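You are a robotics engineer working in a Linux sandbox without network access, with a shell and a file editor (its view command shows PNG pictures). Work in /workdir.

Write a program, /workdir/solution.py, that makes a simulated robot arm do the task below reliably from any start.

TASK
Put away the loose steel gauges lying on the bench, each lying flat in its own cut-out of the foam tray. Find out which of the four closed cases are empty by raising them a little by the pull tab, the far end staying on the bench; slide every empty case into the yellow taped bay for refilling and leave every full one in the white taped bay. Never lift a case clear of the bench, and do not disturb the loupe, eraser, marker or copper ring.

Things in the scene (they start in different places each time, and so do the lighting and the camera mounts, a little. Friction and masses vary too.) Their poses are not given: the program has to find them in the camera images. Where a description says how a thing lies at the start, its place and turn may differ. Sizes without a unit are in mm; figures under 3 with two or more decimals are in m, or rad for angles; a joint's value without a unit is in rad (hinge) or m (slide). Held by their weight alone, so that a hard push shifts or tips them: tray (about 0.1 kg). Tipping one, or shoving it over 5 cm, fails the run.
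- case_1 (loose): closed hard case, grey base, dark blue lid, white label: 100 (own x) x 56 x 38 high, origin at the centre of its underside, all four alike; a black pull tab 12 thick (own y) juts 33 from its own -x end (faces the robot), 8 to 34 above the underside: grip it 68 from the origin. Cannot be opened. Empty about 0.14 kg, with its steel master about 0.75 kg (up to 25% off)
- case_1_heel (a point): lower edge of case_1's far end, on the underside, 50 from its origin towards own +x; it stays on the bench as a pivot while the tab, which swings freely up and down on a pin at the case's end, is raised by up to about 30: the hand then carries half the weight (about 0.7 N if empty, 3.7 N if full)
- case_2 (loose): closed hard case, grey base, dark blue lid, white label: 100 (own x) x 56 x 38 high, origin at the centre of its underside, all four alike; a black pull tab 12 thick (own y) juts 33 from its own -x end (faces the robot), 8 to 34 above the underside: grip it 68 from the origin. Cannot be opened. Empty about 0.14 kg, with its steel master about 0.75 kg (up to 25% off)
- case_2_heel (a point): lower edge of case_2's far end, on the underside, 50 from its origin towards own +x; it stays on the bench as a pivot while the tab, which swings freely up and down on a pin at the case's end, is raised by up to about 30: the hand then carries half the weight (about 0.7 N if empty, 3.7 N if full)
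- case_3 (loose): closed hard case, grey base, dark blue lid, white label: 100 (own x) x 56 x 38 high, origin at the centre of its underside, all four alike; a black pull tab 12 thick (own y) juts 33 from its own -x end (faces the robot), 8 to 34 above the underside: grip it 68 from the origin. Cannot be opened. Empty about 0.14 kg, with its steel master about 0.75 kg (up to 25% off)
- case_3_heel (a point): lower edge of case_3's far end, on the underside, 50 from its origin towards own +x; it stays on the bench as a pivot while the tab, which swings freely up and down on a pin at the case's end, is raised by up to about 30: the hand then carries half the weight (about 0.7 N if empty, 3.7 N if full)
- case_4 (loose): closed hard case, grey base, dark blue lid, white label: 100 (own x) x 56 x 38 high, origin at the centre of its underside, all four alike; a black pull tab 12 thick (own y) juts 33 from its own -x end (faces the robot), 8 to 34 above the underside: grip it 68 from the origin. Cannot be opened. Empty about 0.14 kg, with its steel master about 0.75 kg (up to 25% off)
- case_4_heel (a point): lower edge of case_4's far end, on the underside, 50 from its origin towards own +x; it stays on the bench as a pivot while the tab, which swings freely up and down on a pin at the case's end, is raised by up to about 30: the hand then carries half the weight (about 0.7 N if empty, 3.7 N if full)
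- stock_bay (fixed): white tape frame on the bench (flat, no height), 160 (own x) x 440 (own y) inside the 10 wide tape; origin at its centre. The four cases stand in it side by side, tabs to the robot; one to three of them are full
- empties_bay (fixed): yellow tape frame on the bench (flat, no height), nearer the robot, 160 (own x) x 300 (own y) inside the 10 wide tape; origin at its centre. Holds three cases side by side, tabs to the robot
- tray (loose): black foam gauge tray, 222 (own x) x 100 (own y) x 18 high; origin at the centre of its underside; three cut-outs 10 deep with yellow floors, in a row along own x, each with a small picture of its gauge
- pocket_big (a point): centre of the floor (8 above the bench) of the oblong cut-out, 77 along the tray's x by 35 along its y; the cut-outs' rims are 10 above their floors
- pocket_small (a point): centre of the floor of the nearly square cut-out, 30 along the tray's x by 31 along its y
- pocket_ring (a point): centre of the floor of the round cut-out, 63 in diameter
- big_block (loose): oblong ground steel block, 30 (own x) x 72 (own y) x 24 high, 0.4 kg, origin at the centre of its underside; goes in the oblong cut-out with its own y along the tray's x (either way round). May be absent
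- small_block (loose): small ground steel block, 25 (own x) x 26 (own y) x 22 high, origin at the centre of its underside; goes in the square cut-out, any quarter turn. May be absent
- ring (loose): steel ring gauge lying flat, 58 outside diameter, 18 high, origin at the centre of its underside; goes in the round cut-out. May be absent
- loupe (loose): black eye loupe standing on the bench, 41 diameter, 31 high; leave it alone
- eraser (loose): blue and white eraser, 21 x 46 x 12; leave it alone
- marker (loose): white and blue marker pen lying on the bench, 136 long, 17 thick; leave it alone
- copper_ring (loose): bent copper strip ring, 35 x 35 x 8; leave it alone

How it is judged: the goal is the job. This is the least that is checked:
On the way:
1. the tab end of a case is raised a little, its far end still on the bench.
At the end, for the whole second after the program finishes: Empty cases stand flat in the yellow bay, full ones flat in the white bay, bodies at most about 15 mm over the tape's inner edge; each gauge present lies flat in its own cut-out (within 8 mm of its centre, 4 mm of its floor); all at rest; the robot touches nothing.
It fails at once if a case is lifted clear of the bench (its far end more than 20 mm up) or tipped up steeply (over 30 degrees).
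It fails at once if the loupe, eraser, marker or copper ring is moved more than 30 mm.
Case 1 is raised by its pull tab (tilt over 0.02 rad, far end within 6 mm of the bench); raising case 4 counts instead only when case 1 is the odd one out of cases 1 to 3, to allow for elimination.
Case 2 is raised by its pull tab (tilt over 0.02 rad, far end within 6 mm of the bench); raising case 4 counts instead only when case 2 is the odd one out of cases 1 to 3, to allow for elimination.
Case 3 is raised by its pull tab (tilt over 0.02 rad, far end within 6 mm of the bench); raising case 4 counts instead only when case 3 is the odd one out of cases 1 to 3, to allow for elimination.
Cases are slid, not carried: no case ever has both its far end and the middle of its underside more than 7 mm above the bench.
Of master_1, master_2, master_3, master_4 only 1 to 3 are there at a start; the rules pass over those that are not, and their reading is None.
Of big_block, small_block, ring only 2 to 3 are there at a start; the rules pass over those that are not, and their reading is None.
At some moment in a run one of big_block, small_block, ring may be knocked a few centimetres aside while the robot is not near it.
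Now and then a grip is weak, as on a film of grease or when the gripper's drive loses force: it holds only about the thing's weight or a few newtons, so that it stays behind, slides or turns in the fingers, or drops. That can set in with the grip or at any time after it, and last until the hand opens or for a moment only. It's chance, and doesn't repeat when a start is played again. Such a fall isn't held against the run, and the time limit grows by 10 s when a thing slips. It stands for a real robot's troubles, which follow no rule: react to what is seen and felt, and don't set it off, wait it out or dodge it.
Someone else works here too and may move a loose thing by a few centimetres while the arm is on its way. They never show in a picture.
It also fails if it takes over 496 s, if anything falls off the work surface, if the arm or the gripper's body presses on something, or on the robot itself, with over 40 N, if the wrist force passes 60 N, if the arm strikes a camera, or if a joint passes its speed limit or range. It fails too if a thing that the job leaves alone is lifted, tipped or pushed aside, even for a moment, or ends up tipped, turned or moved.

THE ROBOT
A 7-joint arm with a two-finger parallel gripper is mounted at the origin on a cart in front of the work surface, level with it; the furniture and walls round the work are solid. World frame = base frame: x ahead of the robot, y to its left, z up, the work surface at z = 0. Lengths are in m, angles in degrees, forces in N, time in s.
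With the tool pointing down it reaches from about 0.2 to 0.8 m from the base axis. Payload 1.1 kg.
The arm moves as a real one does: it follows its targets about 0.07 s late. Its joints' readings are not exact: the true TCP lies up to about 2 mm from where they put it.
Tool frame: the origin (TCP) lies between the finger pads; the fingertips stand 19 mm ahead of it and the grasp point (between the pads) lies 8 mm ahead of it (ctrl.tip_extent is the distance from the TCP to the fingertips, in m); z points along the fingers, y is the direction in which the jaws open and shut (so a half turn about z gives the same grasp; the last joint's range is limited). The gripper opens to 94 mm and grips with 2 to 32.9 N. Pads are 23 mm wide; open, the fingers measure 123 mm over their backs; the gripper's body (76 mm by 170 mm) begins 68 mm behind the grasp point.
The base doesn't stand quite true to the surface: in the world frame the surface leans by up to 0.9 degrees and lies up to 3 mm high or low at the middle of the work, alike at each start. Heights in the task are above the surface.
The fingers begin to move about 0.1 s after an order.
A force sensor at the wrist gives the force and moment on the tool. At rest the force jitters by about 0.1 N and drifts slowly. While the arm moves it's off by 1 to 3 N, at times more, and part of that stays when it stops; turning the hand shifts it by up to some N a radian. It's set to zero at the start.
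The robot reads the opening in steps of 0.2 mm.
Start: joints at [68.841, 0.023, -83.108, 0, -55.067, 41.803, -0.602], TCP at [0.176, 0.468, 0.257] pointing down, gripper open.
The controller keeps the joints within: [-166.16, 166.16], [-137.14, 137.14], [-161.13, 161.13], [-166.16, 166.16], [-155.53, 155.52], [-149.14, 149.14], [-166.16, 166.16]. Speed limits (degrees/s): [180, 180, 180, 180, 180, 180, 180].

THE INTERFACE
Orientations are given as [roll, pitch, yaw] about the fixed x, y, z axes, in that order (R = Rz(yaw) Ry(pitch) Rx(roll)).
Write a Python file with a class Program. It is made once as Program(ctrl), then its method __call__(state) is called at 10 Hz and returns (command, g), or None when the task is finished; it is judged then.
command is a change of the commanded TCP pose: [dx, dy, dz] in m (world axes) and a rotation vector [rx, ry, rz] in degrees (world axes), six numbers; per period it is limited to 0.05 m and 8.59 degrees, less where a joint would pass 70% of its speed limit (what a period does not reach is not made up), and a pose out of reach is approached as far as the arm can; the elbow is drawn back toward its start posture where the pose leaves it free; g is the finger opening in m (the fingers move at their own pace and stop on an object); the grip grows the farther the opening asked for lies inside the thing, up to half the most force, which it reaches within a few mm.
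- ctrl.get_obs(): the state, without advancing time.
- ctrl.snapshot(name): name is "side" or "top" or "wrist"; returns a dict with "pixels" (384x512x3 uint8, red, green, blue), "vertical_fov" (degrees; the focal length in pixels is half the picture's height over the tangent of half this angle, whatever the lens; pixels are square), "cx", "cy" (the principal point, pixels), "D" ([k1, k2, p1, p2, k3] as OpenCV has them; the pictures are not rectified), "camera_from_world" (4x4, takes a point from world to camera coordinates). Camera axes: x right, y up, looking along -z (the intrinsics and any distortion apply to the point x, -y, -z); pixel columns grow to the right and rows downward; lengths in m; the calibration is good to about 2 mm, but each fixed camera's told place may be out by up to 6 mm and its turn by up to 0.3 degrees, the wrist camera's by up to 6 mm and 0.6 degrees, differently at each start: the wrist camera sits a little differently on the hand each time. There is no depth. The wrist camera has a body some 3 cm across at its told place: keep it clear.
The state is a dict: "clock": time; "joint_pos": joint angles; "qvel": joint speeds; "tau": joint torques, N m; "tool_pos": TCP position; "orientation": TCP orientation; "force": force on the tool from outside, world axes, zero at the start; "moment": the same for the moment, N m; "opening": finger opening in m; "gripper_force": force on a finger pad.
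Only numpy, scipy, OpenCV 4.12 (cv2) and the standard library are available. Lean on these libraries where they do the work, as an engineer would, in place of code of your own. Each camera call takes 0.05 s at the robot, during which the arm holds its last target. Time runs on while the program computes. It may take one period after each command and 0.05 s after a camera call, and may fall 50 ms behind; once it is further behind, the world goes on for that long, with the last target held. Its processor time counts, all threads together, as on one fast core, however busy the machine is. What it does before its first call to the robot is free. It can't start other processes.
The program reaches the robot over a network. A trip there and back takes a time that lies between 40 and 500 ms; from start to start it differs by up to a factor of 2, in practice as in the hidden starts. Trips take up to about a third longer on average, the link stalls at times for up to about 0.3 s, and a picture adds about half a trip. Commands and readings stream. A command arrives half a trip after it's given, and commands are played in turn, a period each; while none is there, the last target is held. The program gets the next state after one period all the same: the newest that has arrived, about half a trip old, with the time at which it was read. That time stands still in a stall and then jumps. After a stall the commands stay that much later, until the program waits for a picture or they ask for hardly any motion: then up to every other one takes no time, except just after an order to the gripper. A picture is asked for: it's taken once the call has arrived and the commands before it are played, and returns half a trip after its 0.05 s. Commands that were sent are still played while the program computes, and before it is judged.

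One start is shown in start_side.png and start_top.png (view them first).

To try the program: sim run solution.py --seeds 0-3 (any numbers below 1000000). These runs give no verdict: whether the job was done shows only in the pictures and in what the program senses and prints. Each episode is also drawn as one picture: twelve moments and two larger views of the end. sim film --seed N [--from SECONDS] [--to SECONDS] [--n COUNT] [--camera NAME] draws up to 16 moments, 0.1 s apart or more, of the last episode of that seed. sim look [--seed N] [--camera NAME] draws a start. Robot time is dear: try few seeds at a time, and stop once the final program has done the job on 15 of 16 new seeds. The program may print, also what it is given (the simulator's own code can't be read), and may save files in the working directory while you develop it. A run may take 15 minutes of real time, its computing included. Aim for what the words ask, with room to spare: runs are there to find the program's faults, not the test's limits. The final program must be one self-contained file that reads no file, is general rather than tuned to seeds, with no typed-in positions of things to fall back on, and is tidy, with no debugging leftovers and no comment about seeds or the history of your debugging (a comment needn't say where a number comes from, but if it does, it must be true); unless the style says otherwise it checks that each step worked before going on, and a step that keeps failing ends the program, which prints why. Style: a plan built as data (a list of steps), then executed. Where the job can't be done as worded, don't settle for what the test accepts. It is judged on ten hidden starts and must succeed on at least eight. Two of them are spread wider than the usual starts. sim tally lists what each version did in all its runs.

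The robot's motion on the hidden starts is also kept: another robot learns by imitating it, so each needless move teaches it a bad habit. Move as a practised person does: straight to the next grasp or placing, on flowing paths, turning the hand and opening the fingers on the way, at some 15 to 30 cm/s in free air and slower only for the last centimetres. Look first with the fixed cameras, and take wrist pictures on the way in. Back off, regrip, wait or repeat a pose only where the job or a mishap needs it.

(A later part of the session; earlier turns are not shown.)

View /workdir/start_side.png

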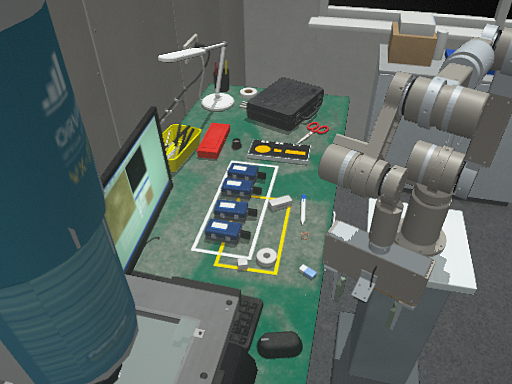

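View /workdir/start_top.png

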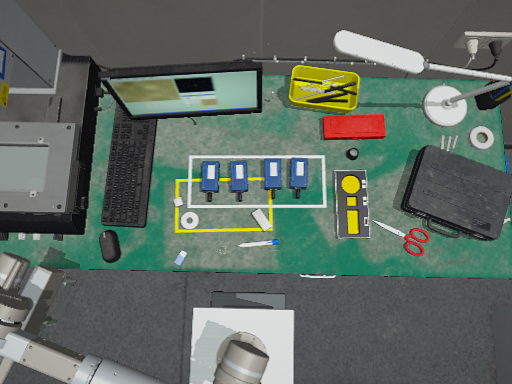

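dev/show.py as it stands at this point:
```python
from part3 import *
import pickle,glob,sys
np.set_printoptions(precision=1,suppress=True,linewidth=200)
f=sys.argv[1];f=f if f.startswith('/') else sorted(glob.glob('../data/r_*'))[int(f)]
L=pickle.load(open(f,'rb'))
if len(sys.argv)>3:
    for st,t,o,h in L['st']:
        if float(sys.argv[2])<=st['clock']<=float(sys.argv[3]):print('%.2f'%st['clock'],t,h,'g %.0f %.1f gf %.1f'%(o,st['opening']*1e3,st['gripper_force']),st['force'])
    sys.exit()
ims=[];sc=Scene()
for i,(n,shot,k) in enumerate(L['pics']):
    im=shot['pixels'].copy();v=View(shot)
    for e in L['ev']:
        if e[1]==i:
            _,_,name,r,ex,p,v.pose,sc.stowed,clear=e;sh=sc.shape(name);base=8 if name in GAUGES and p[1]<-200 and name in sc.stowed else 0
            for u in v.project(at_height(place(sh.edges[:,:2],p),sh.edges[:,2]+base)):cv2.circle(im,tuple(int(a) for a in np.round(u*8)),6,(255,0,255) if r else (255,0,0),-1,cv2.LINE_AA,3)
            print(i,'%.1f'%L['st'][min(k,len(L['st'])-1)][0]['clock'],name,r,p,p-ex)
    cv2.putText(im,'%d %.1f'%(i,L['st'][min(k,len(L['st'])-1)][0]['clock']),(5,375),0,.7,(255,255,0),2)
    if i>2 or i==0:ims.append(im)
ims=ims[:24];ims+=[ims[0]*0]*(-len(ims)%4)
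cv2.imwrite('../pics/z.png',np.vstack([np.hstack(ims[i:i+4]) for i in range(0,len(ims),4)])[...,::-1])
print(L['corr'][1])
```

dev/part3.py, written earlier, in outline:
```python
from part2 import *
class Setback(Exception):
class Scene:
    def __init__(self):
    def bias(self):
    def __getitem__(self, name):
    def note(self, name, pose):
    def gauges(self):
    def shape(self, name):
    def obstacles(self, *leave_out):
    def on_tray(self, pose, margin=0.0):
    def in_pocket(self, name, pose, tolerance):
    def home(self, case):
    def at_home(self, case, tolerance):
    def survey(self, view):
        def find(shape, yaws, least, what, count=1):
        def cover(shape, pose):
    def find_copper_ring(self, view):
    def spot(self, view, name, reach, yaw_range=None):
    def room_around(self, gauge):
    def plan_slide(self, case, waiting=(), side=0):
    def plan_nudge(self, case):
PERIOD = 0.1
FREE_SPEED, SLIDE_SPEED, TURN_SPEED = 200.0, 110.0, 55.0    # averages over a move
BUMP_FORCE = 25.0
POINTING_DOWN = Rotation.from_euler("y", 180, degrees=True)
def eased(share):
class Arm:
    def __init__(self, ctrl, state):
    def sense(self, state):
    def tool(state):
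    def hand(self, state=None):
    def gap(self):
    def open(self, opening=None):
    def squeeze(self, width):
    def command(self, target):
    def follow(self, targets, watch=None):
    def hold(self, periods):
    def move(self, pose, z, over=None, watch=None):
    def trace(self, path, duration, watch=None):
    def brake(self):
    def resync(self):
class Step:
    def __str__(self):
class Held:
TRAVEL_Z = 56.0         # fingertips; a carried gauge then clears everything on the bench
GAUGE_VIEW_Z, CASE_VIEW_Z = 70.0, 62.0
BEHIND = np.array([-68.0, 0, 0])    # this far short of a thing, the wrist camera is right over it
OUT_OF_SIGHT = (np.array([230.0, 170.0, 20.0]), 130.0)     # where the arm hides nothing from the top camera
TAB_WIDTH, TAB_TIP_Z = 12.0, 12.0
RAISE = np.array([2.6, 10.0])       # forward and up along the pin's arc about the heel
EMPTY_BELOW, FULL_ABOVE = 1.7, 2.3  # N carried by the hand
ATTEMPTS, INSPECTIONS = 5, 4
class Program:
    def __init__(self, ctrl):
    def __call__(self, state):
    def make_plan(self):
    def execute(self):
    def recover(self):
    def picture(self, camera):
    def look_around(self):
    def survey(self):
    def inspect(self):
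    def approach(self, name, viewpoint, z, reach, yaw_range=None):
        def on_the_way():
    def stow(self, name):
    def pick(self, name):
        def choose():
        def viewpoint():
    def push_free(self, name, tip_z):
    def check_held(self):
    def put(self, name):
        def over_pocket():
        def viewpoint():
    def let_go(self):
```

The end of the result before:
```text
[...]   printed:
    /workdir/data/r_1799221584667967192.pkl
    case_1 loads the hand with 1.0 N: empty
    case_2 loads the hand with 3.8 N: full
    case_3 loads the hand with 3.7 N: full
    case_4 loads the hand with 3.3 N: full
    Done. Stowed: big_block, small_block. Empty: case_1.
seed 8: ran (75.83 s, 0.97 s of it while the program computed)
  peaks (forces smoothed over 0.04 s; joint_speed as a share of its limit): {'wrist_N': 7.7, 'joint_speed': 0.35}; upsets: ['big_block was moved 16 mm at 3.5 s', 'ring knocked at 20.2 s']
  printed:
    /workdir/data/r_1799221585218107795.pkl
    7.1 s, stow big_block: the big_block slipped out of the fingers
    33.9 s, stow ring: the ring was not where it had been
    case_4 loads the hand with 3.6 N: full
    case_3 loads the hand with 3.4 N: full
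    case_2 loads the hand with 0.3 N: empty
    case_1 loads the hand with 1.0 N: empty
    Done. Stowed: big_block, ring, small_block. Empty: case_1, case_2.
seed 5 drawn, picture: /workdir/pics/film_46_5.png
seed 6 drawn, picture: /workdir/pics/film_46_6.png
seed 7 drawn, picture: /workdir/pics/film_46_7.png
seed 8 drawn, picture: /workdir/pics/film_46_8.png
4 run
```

```bash
cd /workdir/dev; python3 show.py /workdir/data/r_1799221447997770090.pkl 6.3 7.7; echo; python3 show.py /workdir/data/r_1799221585218107795.pkl 6 7.3; cat > w.py <<'E'
from part3 import *
import pickle,glob,sys
np.set_printoptions(precision=2,suppress=True,linewidth=220)
for f in sorted(glob.glob('../data/r_*'))[int(sys.argv[1]):]:
    L=pickle.load(open(f,'rb'));S=L['st'];print(f[-12:])
    for j,(n,_,k) in enumerate(L['pics']):
        if n=='wrist' and k>5 and 17<S[k-1][1][3]<24 and S[k-1][2]<5:
            F=lambda a:np.array([s[0]['force'] for s in a])
            kv=L['pics'][j-1][2]
            rest=[s for s in S[k-14:k] if s[0]['opening']<.025 and s[3][3]<13.5][:4]
            print('  view',F(S[kv+1:kv+3]).mean(0),'rest',np.median(F(rest),0),'up',F(S[k+1:k+4]).mean(0),F(S[k+1:k+6])[:,2],'M',np.array([s[0]['moment'] for s in S[k+1:k+4]]).mean(0)-np.array([s[0]['moment'] for s in rest]).mean(0))
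E
python3 w.py 0
```

```bash
cd /workdir/dev; python3 show.py /workdir/data/r_1799221585218107795.pkl
```

View /workdir/pics/z.png

```text
6.30 [422.9  74.4   0.    8.5] [426.8  75.3  -0.   40.2] g 76 76.0 gf 0.0 [ 1.1 -0.8  0. ]
6.40 [422.9  74.4   0.    8.5] [425.5  75.1  -0.   29.5] g 48 76.0 gf 0.0 [-0.8 -0.7 -0.6]
6.47 [422.9  74.4   0.    8.5] [424.4  74.9  -0.   22.7] g 48 76.0 gf 0.0 [-0.2  0.5  0.3]
6.61 [422.9  74.4   0.    8.5] [423.3  74.8  -0.   12.4] g 48 76.0 gf 0.0 [-0.5 -0.8 -1.1]
6.70 [422.9  74.4   0.    8.5] [423.1  74.7  -0.    9.7] g 48 76.0 gf 0.0 [ 0.1 -0.1 -0.7]
6.77 [422.9  74.4   0.   12.1] [423.1  74.7  -0.    9.3] g 48 76.0 gf 0.0 [ 0.1 -0.2 -0.3]
6.89 [422.9  74.4   0.   21.8] [423.3  74.7  -0.    9.3] g 48 72.7 gf 0.0 [ 0.2 -0.3  0. ]
7.00 [422.9  74.4   0.   34.6] [423.2  74.7  -0.    9.3] g 48 56.4 gf 16.5 [ 0.  -0.9 -0.1]
7.09 [423.1  73.7  -0.   46.8] [423.2  74.7  -0.    9.3] g 48 56.4 gf 16.4 [-0.1 -0.8 -0.1]
7.20 [423.9  69.4  -0.   54.5] [423.2  74.7  -0.    9.3] g 48 56.4 gf 16.1 [-0.  -0.9  0. ]
7.29 [425.5  61.4  -0.1  56. ] [423.2  74.7   0.    9.3] g 48 56.4 gf 15.8 [ 0.8 -0.5 -1.3]
7.40 [427.8  49.8  -0.1  56. ] [418.7  73.8   0.   14.6] g 48 54.1 gf 15.8 [-0.8  0.4  0.2]
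7.47 [429.   44.   -0.2  56. ] [418.8  73.6  -0.   23.5] g 48 49.7 gf 0.0 [-0.1 -0.8 -0.4]
7.60 [429.6  41.1  -0.2  56. ] [422.4  73.8   0.1  44.1] g 48 48.1 gf 0.0 [ 0.4 -0.4  1.3]
7.67 [429.8  39.6  -0.2  56. ] [424.1  71.7   0.1  52.3] g 48 48.1 gf 0.0 [ 0.4 -0.6  0.5]

6.00 [375.1 283.2  58.2  10.5] [377.1 283.9  58.1  25.5] g 20 47.9 gf 0.0 [ 0.6 -0.1 -0.2]
6.08 [375.1 283.2  58.2  10.5] [376.2 283.5  58.2  18.9] g 20 47.9 gf 0.0 [-0.7 -0.5 -0.7]
6.19 [375.1 283.2  58.2  10.5] [375.5 283.3  58.2  12.8] g 20 47.9 gf 0.0 [-0.2  0.6 -0.2]
6.29 [375.1 283.2  58.2  10.5] [375.4 283.4  58.2  11.3] g 20 47.9 gf 0.0 [-0.   0.2 -0.3]
6.38 [375.1 283.2  58.2  14.1] [375.5 283.5  58.2  11.3] g 20 47.9 gf 0.0 [0.1 0.5 0. ]
6.50 [375.1 283.2  58.2  23.7] [375.5 283.5  58.2  11.3] g 20 33.9 gf 0.0 [ 0.2  0.4 -0.1]
6.60 [375.1 283.2  58.2  36.3] [375.5 283.5  58.2  11.3] g 20 29.9 gf 16.4 [-0.1  0.1  0.2]
6.70 [375.1 282.6  58.1  47.9] [375.5 283.5  58.2  11.3] g 20 29.9 gf 16.4 [ 0.1  0.2 -0.1]
6.78 [375.2 279.4  57.9  55. ] [375.5 283.5  58.2  11.3] g 20 29.9 gf 16.4 [0.1 0.1 0.1]
6.90 [375.3 273.7  57.4  56. ] [373.4 282.   58.2  12.9] g 20 29.9 gf 16.4 [ 0.4  0.8 -3.2]
6.99 [375.5 265.5  56.7  56. ] [370.6 279.7  58.2  21.4] g 20 29.5 gf 16.4 [ 0.2  0.2 -3. ]
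7.10 [375.6 261.3  56.3  56. ] [374.  282.   58.2  39.2] g 20 21.0 gf 0.0 [0.1 1.8 0.3]
7.19 [375.7 259.3  56.1  56. ] [375.4 282.9  58.1  51.3] g 20 20.2 gf 0.0 [-0.   0.6  0.5]
7.30 [375.7 258.2  56.1  56. ] [375.  281.3  58.   58.2] g 20 20.0 gf 0.0 [ 0.2  0.7 -0.7]
98008083.pkl
  view [ 1.16 -0.82  0.09] rest [ 1.   -1.05 -0.08] up [-0.11 -1.03 -3.57] [-3.52 -3.65 -3.55 -3.49 -3.71] M [0.04 0.2  0.03]
  view [ 0.69 -1.06 -0.07] rest [ 0.82 -0.47 -0.07] up [-0.08 -1.01 -3.65] [-3.79 -3.58 -3.58 -3.71 -3.64] M [-0.03  0.2  -0.  ]
  view [ 0.78 -1.13  0.03] rest [ 0.89 -1.82  0.08] up [ 0.25 -0.34 -3.54] [-3.5  -3.63 -3.5  -3.73 -3.75] M [0.32 0.18 0.15]
  view [ 0.96 -0.84 -0.07] rest [ 1.04 -1.38  0.24] up [ 0.97 -0.55 -0.83] [-0.99 -0.72 -0.78 -0.99 -0.91] M [0.1  0.03 0.02]
47095131.pkl
  view [-0.55  0.18  0.1 ] rest [-0.68 -0.12  0.12] up [-0.73  0.29 -0.77] [-0.8  -0.69 -0.83 -0.87 -0.86] M [ 0.03  0.05 -0.01]
  view [-1.09  0.23  0.15] rest [-1.35  1.81  0.21] up [-1.76  0.15 -3.53] [-3.5  -3.53 -3.54 -3.78 -3.63] M [-0.2   0.21 -0.09]
  view [-0.3  -0.09  0.17] rest [-1.11  0.12  0.27] up [-1.08  0.63 -3.77] [-3.65 -3.87 -3.78 -3.92 -3.91] M [0.14 0.17 0.06]
  view [-0.53  0.04  0.4 ] rest [-0.83 -0.38  0.13] up [-1.39  0.49 -3.29] [-3.32 -3.15 -3.39 -3.41 -3.4 ] M [0.17 0.15 0.09]
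15090113.pkl
41324584.pkl
  view [0.5  1.01 0.19] rest [0.43 0.94 0.52] up [ 0.07  0.59 -0.69] [-0.65 -0.72 -0.71 -0.5  -1.03] M [-0.02  0.03 -0.02]
  view [ 0.27  0.68 -0.03] rest [0.03 1.18 0.18] up [-0.21  0.9  -3.56] [-3.48 -3.57 -3.62 -3.59 -3.57] M [-0.07  0.12 -0.01]
  view [ 0.05  1.19 -0.35] rest [0.35 0.49 0.14] up [ 0.6   0.55 -0.84] [-0.85 -0.9  -0.78 -0.81 -0.77] M [0.04 0.   0.02]
  view [0.17 0.83 0.05] rest [0.05 1.17 0.49] up [ 0.18  0.98 -0.79] [-0.87 -0.74 -0.77 -0.55 -0.69] M [0.   0.01 0.01]
30132428.pkl
14456640.pkl
  view [-0.32 -0.29 -0.27] rest [-0.24 -0.56 -0.3 ] up [ 0.09 -0.15 -0.98] [-1.01 -0.76 -1.15 -0.85 -0.69] M [ 0.02  0.02 -0.01]
  view [-0.09 -0.17 -0.27] rest [-0.2   0.83 -0.34] up [-0.51 -0.85 -3.73] [-3.71 -3.67 -3.83 -3.85 -3.88] M [-0.12  0.15 -0.05]
  view [ 0.02 -0.51 -0.37] rest [ 0.22 -0.49 -0.17] up [-0.85 -0.22 -3.92] [-3.87 -3.92 -3.98 -3.97 -3.78] M [0.15 0.21 0.08]
  view [-0.24 -0.43 -0.27] rest [ 0.05 -0.42  0.05] up [ 0.04 -0.43 -0.96] [-0.95 -1.12 -0.82 -1.17 -1.31] M [0.03 0.01 0.  ]
97770090.pkl
  view [-0.82 -0.33  0.09] rest [-0.13 -0.47 -0.06] up [-0.08 -0.26 -1.1 ] [-1.13 -1.13 -1.04 -1.01 -1.02] M [-0.    0.04 -0.01]
  view [-0.36 -0.05 -0.16] rest [-0.55  0.49  0.44] up [-0.86 -0.21 -3.85] [-3.98 -3.75 -3.83 -3.83 -3.92] M [-0.09  0.19 -0.08]
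  view [-0.12 -0.43 -0.08] rest [-0.11 -0.74  0.06] up [-0.74  0.42 -4.12] [-4.15 -4.07 -4.13 -4.17 -4.12] M [0.24 0.15 0.11]
  view [-0.42 -0.44 -0.11] rest [-0.5  -0.37  0.07] up [-0.62 -0.13 -0.87] [-0.84 -0.94 -0.82 -0.77 -0.8 ] M [0.03 0.03 0.02]
67967192.pkl
  view [-0.44 -0.45  0.04] rest [-0.05 -0.65  0.19] up [-0.2  -0.58 -0.76] [-0.88 -0.59 -0.8  -0.92 -0.86] M [ 0.02  0.01 -0.  ]
  view [-0.15 -0.64  0.12] rest [-0.41  0.09  0.22] up [-1.37 -0.68 -3.59] [-3.47 -3.61 -3.68 -3.75 -3.65] M [-0.06  0.2  -0.07]
  view [-0.32 -0.67 -0.22] rest [-0.13  0.51 -0.32] up [-0.92 -0.27 -4.01] [-4.13 -3.95 -3.95 -4.1  -4.03] M [-0.08  0.25 -0.01]
  view [-0.37 -0.47  0.03] rest [-0.48 -0.88  0.09] up [-1.16 -1.1  -3.22] [-3.1  -3.27 -3.3  -3.34 -3.41] M [-0.06  0.18 -0.04]
84787797.pkl
  view [ 1.1  -0.19  0.03] rest [-0.08 -0.68  0.39] up [-0.03 -0.53 -3.47] [-3.45 -3.52 -3.45 -3.55 -3.6 ] M [0.11 0.1  0.08]
  view [ 0.51 -0.52 -0.26] rest [ 0.49 -0.    0.53] up [ 0.56 -0.47 -0.95] [-0.99 -0.86 -1.   -0.84 -0.95] M [-0.04  0.02 -0.04]
  view [ 0.43 -0.23 -0.22] rest [ 0.21 -0.48  0.3 ] up [ 0.42 -0.33 -0.37] [-0.43 -0.43 -0.25 -0.18 -0.37] M [0.07 0.01 0.06]
  view [ 0.23 -0.45  0.06] rest [-0.27 -1.35  0.34] up [-0.04 -0.84 -3.34] [-3.19 -3.42 -3.41 -3.4  -3.31] M [0.08 0.09 0.02]
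31958573.pkl
  view [-0.33 -0.84 -0.17] rest [-0.09 -0.02  0.04] up [-0.67 -0.54 -3.49] [-3.5  -3.52 -3.45 -3.49 -3.47] M [-0.01  0.17  0.05]
  view [ 0.31 -0.58 -0.19] rest [ 0.12 -0.13  0.46] up [ 0.57 -0.71 -0.89] [-0.76 -0.95 -0.95 -0.62 -0.75] M [-0.06  0.   -0.05]
  view [ 0.49 -0.7  -0.07] rest [ 0.29 -1.35 -0.  ] up [-0.65 -0.81 -3.69] [-3.68 -3.66 -3.73 -3.62 -3.98] M [0.06 0.17 0.01]
  view [ 0.23 -0.59  0.12] rest [-1.25  0.63  0.84] up [-0.52 -1.1  -4.31] [-4.42 -4.14 -4.37 -4.19 -4.16] M [-0.27  0.06 -0.13]
18107795.pkl
  view [-0.23  1.18 -0.02] rest [ 0.3   2.17 -0.07] up [-0.99  1.58 -3.78] [-3.84 -3.77 -3.73 -3.78 -3.78] M [-0.02  0.26  0.01]
  view [-0.23  1.35 -0.11] rest [-0.    1.71 -0.03] up [-1.02  1.16 -3.5 ] [-3.48 -3.52 -3.5  -3.53 -3.62] M [-0.02  0.22  0.02]
  view [-0.12  0.85 -0.51] rest [-0.11  1.16 -0.24] up [-0.44  0.91 -0.63] [-0.66 -0.66 -0.59 -0.58 -0.62] M [-0.01  0.05 -0.  ]
  view [-0.11  0.77  0.25] rest [-0.24  0.91  0.1 ] up [-0.54  0.85 -0.94] [-0.94 -0.88 -1.01 -0.94 -1.1 ] M [ 0.03  0.   -0.01]
```

```text
3 3.9 big_block True [375.1 283.2 148.2] [10.1 14.5  0.5]
4 8.3 big_block True [371.1 280.  148. ] [-2.9 -2.  -0.2]
5 14.2 tray True [ 519.2 -298.5    7.2] [ 2.   2.3 -0. ]
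6 20.4 small_block True [425.3  34.6  56.4] [-0.7  0.4  1.2]
7 25.0 tray True [ 519.4 -298.3    7.2] [ 0.2  0.2 -0. ]
8 30.2 ring False [ 395.4 -174.2    0. ] [0. 0. 0.]
10 36.4 ring True [ 401.5 -110.4    0. ] [ 0.1 -1.   0. ]
11 40.4 tray True [ 519.2 -298.2    7.3] [ 0.3  0.4 -0.2]
12 45.3 case_4 True [612.1 -90.   -0.8] [-0.1  0.4  0.3]
12 45.3 case_3 True [610.7   3.2   3.1] [-0.5  0.4  0.2]
14 51.0 case_3 True [610.8   3.2   3. ] [ 0.1  0.  -0.1]
14 51.0 case_2 True [608.7 101.8   0.8] [-0.9  0.4  0.5]
14 51.0 case_4 True [612.9 -90.9  -0.8] [ 0.3 -0.6  0.1]
16 56.8 case_2 True [608.7 102.    0.7] [ 0.   0.2 -0.1]
16 56.8 case_1 True [612.6 198.7   0.7] [-0.8  0.6  0.5]
16 56.8 case_3 True [611.4   2.8   3.1] [ 0.2 -0.4  0.2]
18 63.2 case_2 True [470.2  21.5  -9.4] [-2.   0.8  0. ]
19 65.5 case_1 True [612.5 199.    0.6] [-0.1  0.3 -0.1]
21 71.1 case_1 True [509.3  97.4   0.4] [-0.4 -0.3 -0.2]
208
```

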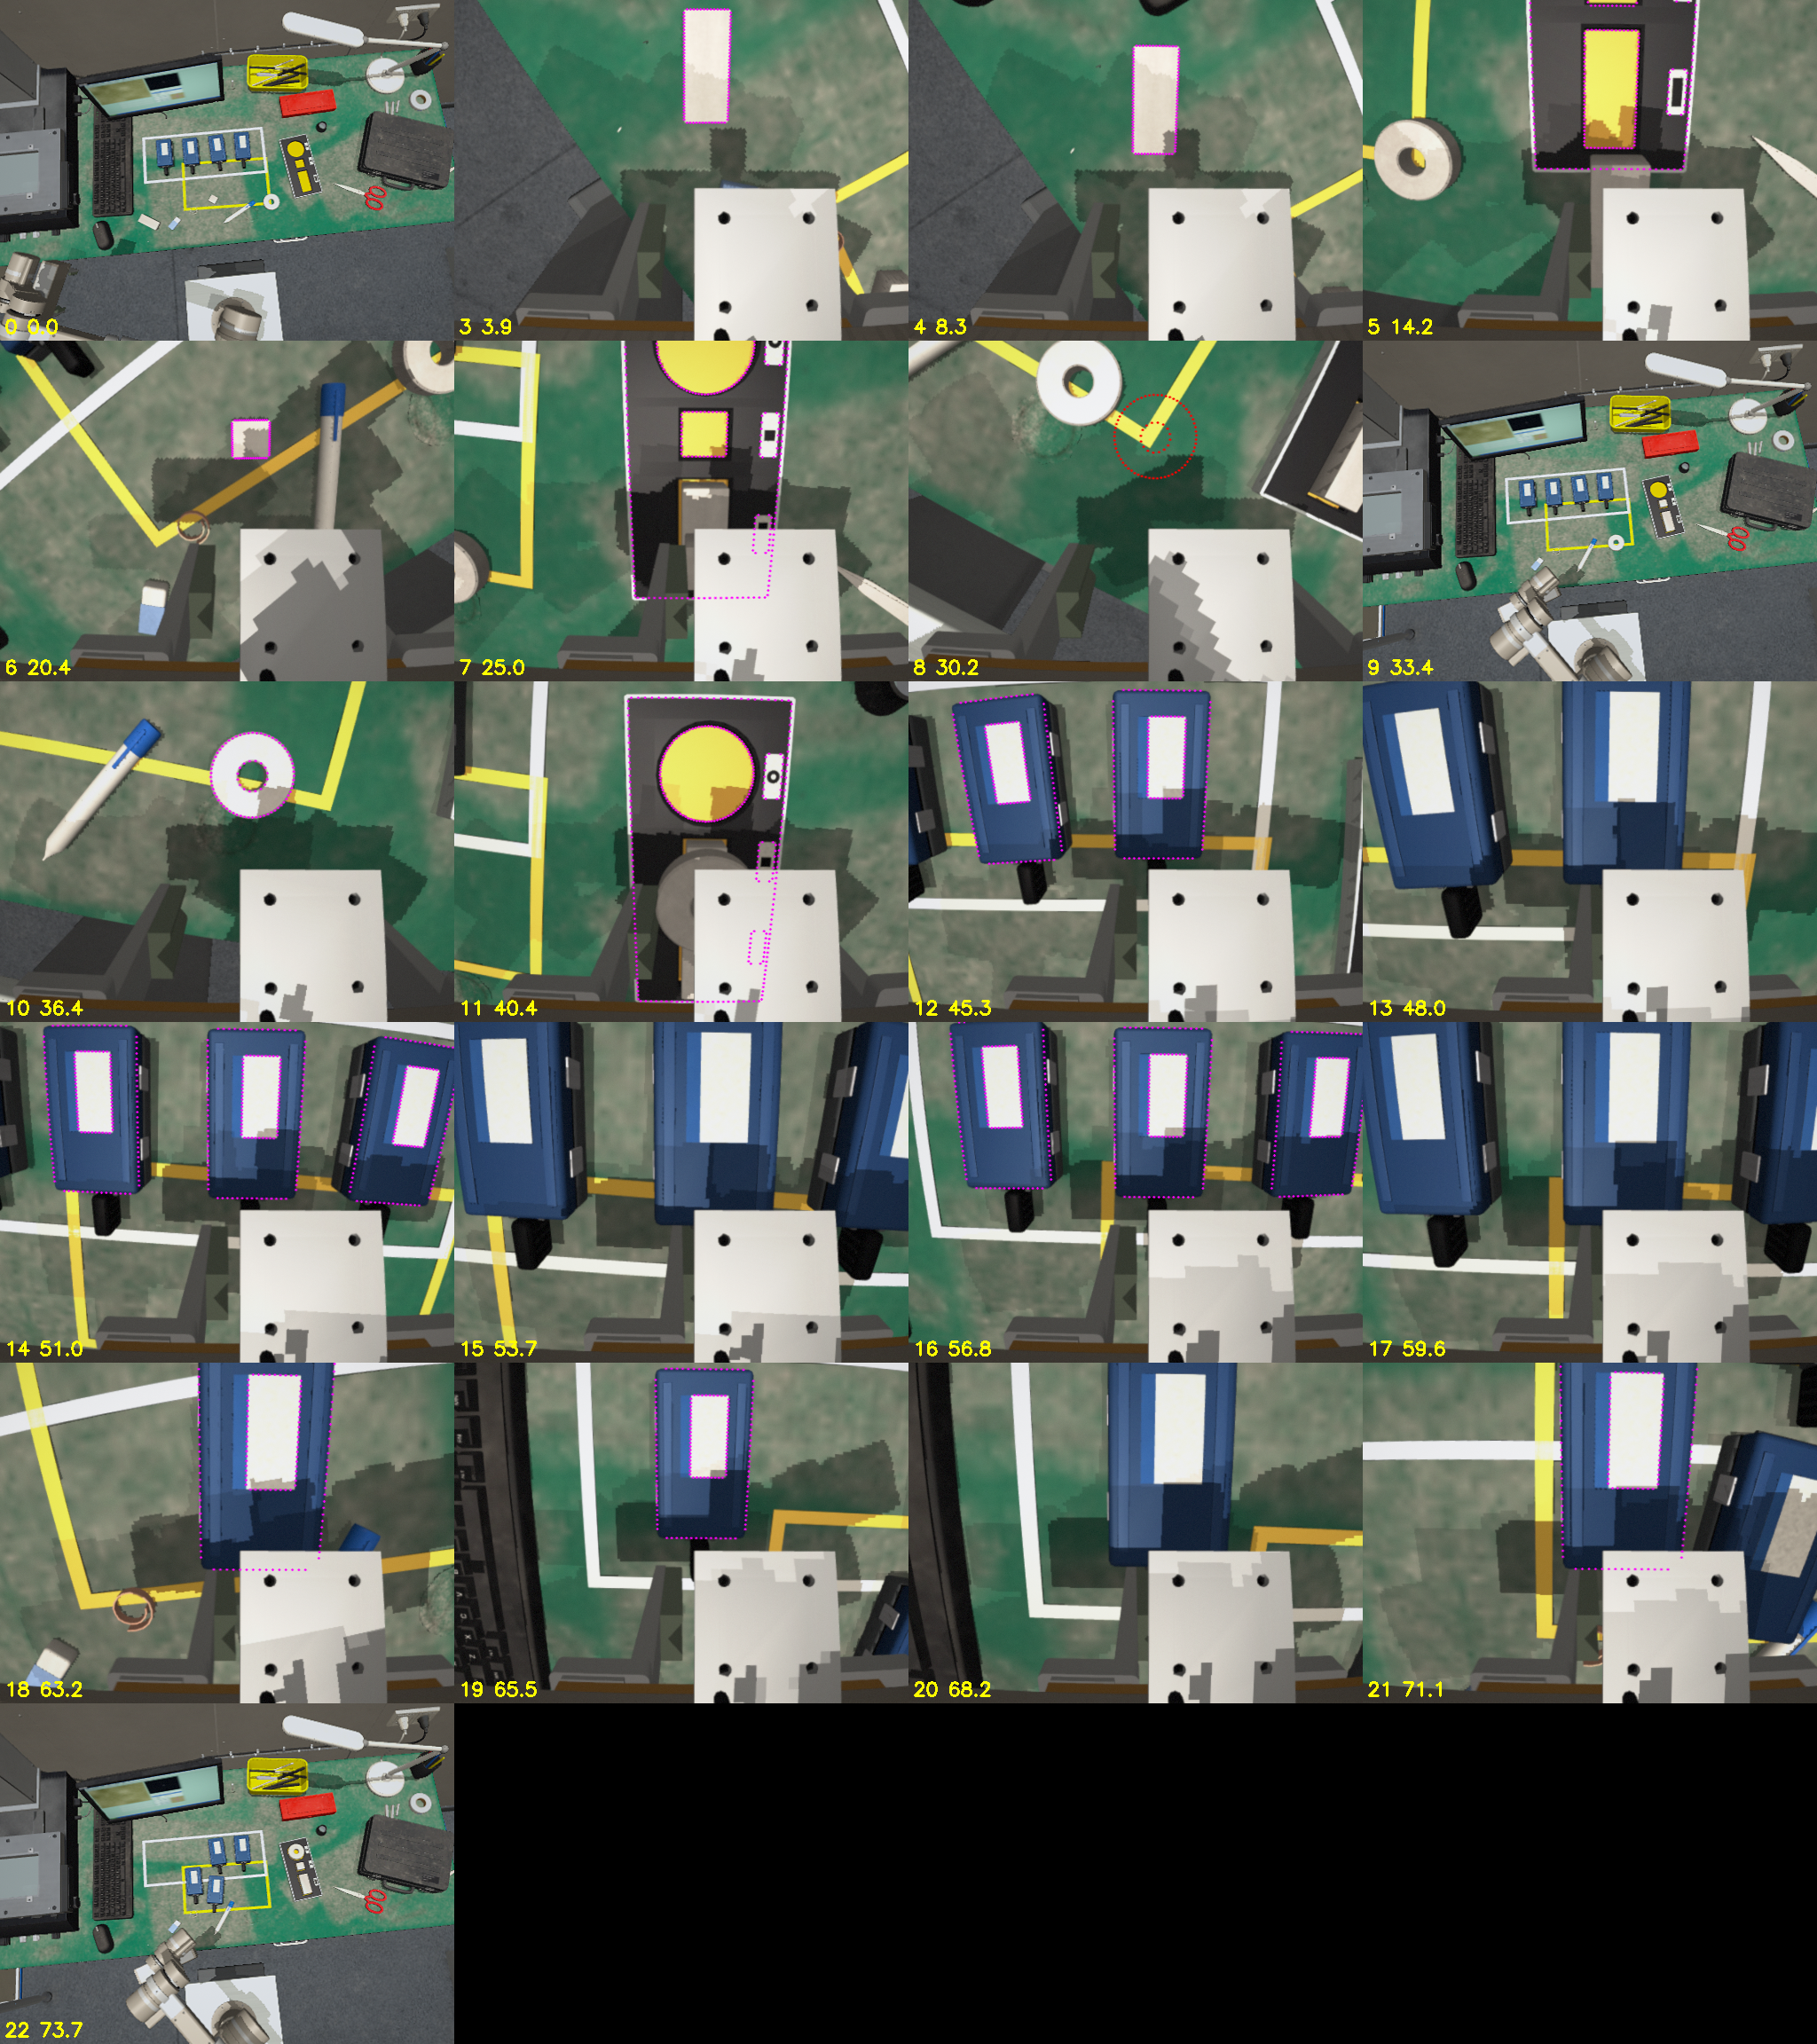

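```bash
cd /workdir/dev; cat > m.py <<'E'
from part3 import *
import pickle,glob,sys
np.set_printoptions(precision=1,suppress=True,linewidth=220)
for f in sorted(glob.glob('../data/r_*'))[int(sys.argv[1]):]:
    L=pickle.load(open(f,'rb'));S=L['st'];sc=Scene();sc.__dict__.update(L['scene']);o=f[-12:]+' rim'
    for a,b in zip(S,S[1:]):
        if a[3][3]>28>=b[3][3] and b[0]['gripper_force']>5 and b[0]['opening']>.02 and b[1][3]<28:o+=str((b[3]-b[1])[:3])
    o+=' rel '+str(np.array([b[3][3] for a,b in zip(S,S[1:]) if a[0]['gripper_force']>5 and b[0]['gripper_force']<5]))
    o+='\n    top'+''.join(str(relative(compose(sc['tray'],GAUGES[n].pocket),sc[n])*[1,1,0]+[0,0,wrap(sc[n][2]-sc['tray'][2],90)*(n!='ring')]) for n in sc.stowed)+' inset'+str(np.array([inset(BAYS[sc.home(n)],relative(sc[sc.home(n)],sc[n])) for n in sc.full]))+' tilt'
    last=None
    for j,(n,shot,k) in enumerate(L['pics']):
        ev=[e for e in L['ev'] if e[1]==j and e[2] in CASES]
        if ev:last=ev[0][5]
        if n=='wrist' and k>5 and S[k-1][1][3]<24 and last is not None:
            v=View(shot);v.pose=v.pose@L['corr'][0];v.clear[L['corr'][1]:]=0
            a=np.array([refine(v,raised_case_shape(t),last)[1] for t in np.arange(0,.13,.02)]);o+=' %s%.2f(%.2f/%.2f)'%('flat' if ev else '',a.argmax()*.02,a[0],a[5])
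    print(o)
E
python3 m.py 5
```

```text
14456640.pkl rim[ 0.2  0.2 -0. ][0.3 0.3 0. ][0.8 1.  0.1] rel [19.6 19.7 19.6 12.8 13.8 13.8 12.9]
    top[-0.4  0.3 -0.3][-1.4  3.4 -0. ][ 1.2  2.  -0.2] inset[22.8 11.9 12.2 26.2] tilt 0.08(0.72/0.94) flat0.00(0.95/0.57) 0.08(0.75/0.93) 0.08(0.74/0.93) 0.08(0.74/0.94) flat0.00(0.94/0.57)
97770090.pkl rim[0.4 0.2 0. ][0.8 1.6 0.1] rel [23.5 20.1 19.8 12.9 13.6 13.7 12.9]
    top[1.8 0.5 0.2][-2.7  3.8 -0. ] inset[ 4.6  7.5 14.3 10.6] tilt 0.08(0.73/0.94) flat0.00(0.96/0.58) 0.08(0.73/0.94) 0.08(0.73/0.94) 0.08(0.73/0.94) flat0.00(0.96/0.61)
67967192.pkl rim[ 0.2  0.2 -0. ][0.4 0.5 0. ] rel [19.6 19.7 12.8 14.3 14.3 15.3]
    top[-0.4  2.8  0.2][0.3 1.5 0.9] inset[21.8 14.1 17.5 11.1] tilt 0.06(0.78/0.85) flat0.00(0.97/0.61) 0.06(0.77/0.85) 0.06(0.78/0.87) 0.06(0.77/0.88)
84787797.pkl rim[0.8 1.  0.1][1.2 1.3 0.1][1.  1.  0.1] rel [19.6 19.8 19.9 13.9 12.8 12.8 14.4]
    top[2.3 1.5 0.2][-1.4  3.1  0.9][ 0.3 -0.2 -0. ] inset[12.7 24.8 26.6  9.4] tilt 0.06(0.81/0.84) 0.08(0.76/0.94) flat0.00(0.98/0.64) 0.08(0.77/0.92) flat0.00(0.96/0.54) 0.06(0.81/0.87)
31958573.pkl rim[0.5 0.7 0.1][0.2 0.3 0. ][0.3 0.  0. ] rel [19.8 19.6 19.6 13.9 12.8 13.8 14.3]
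    top[3.5 0.6 0.4][-2.2 -1.1  1.6][-1.6  1.3  0. ] inset[ 8.6 23.8 12.9  8.9] tilt 0.08(0.75/0.87) 0.08(0.74/0.92) flat0.00(0.95/0.59) 0.08(0.76/0.87) 0.06(0.77/0.85)
18107795.pkl rim[0.4 0.4 0.1][0.7 0.9 0. ][ 0.5  0.4 -0. ] rel [39.2 19.7 20.7 20.1 13.8 13.7 12.7 12.8]
    top[2.2 0.4 0.1][0.1 2.3 0.2][ 0.2  2.4 -0. ] inset[14.3 15.  14.4  4.5] tilt 0.08(0.73/0.94) 0.08(0.73/0.94) 0.08(0.74/0.95) flat0.00(0.97/0.55) 0.08(0.75/0.93) flat0.00(0.96/0.67)
```

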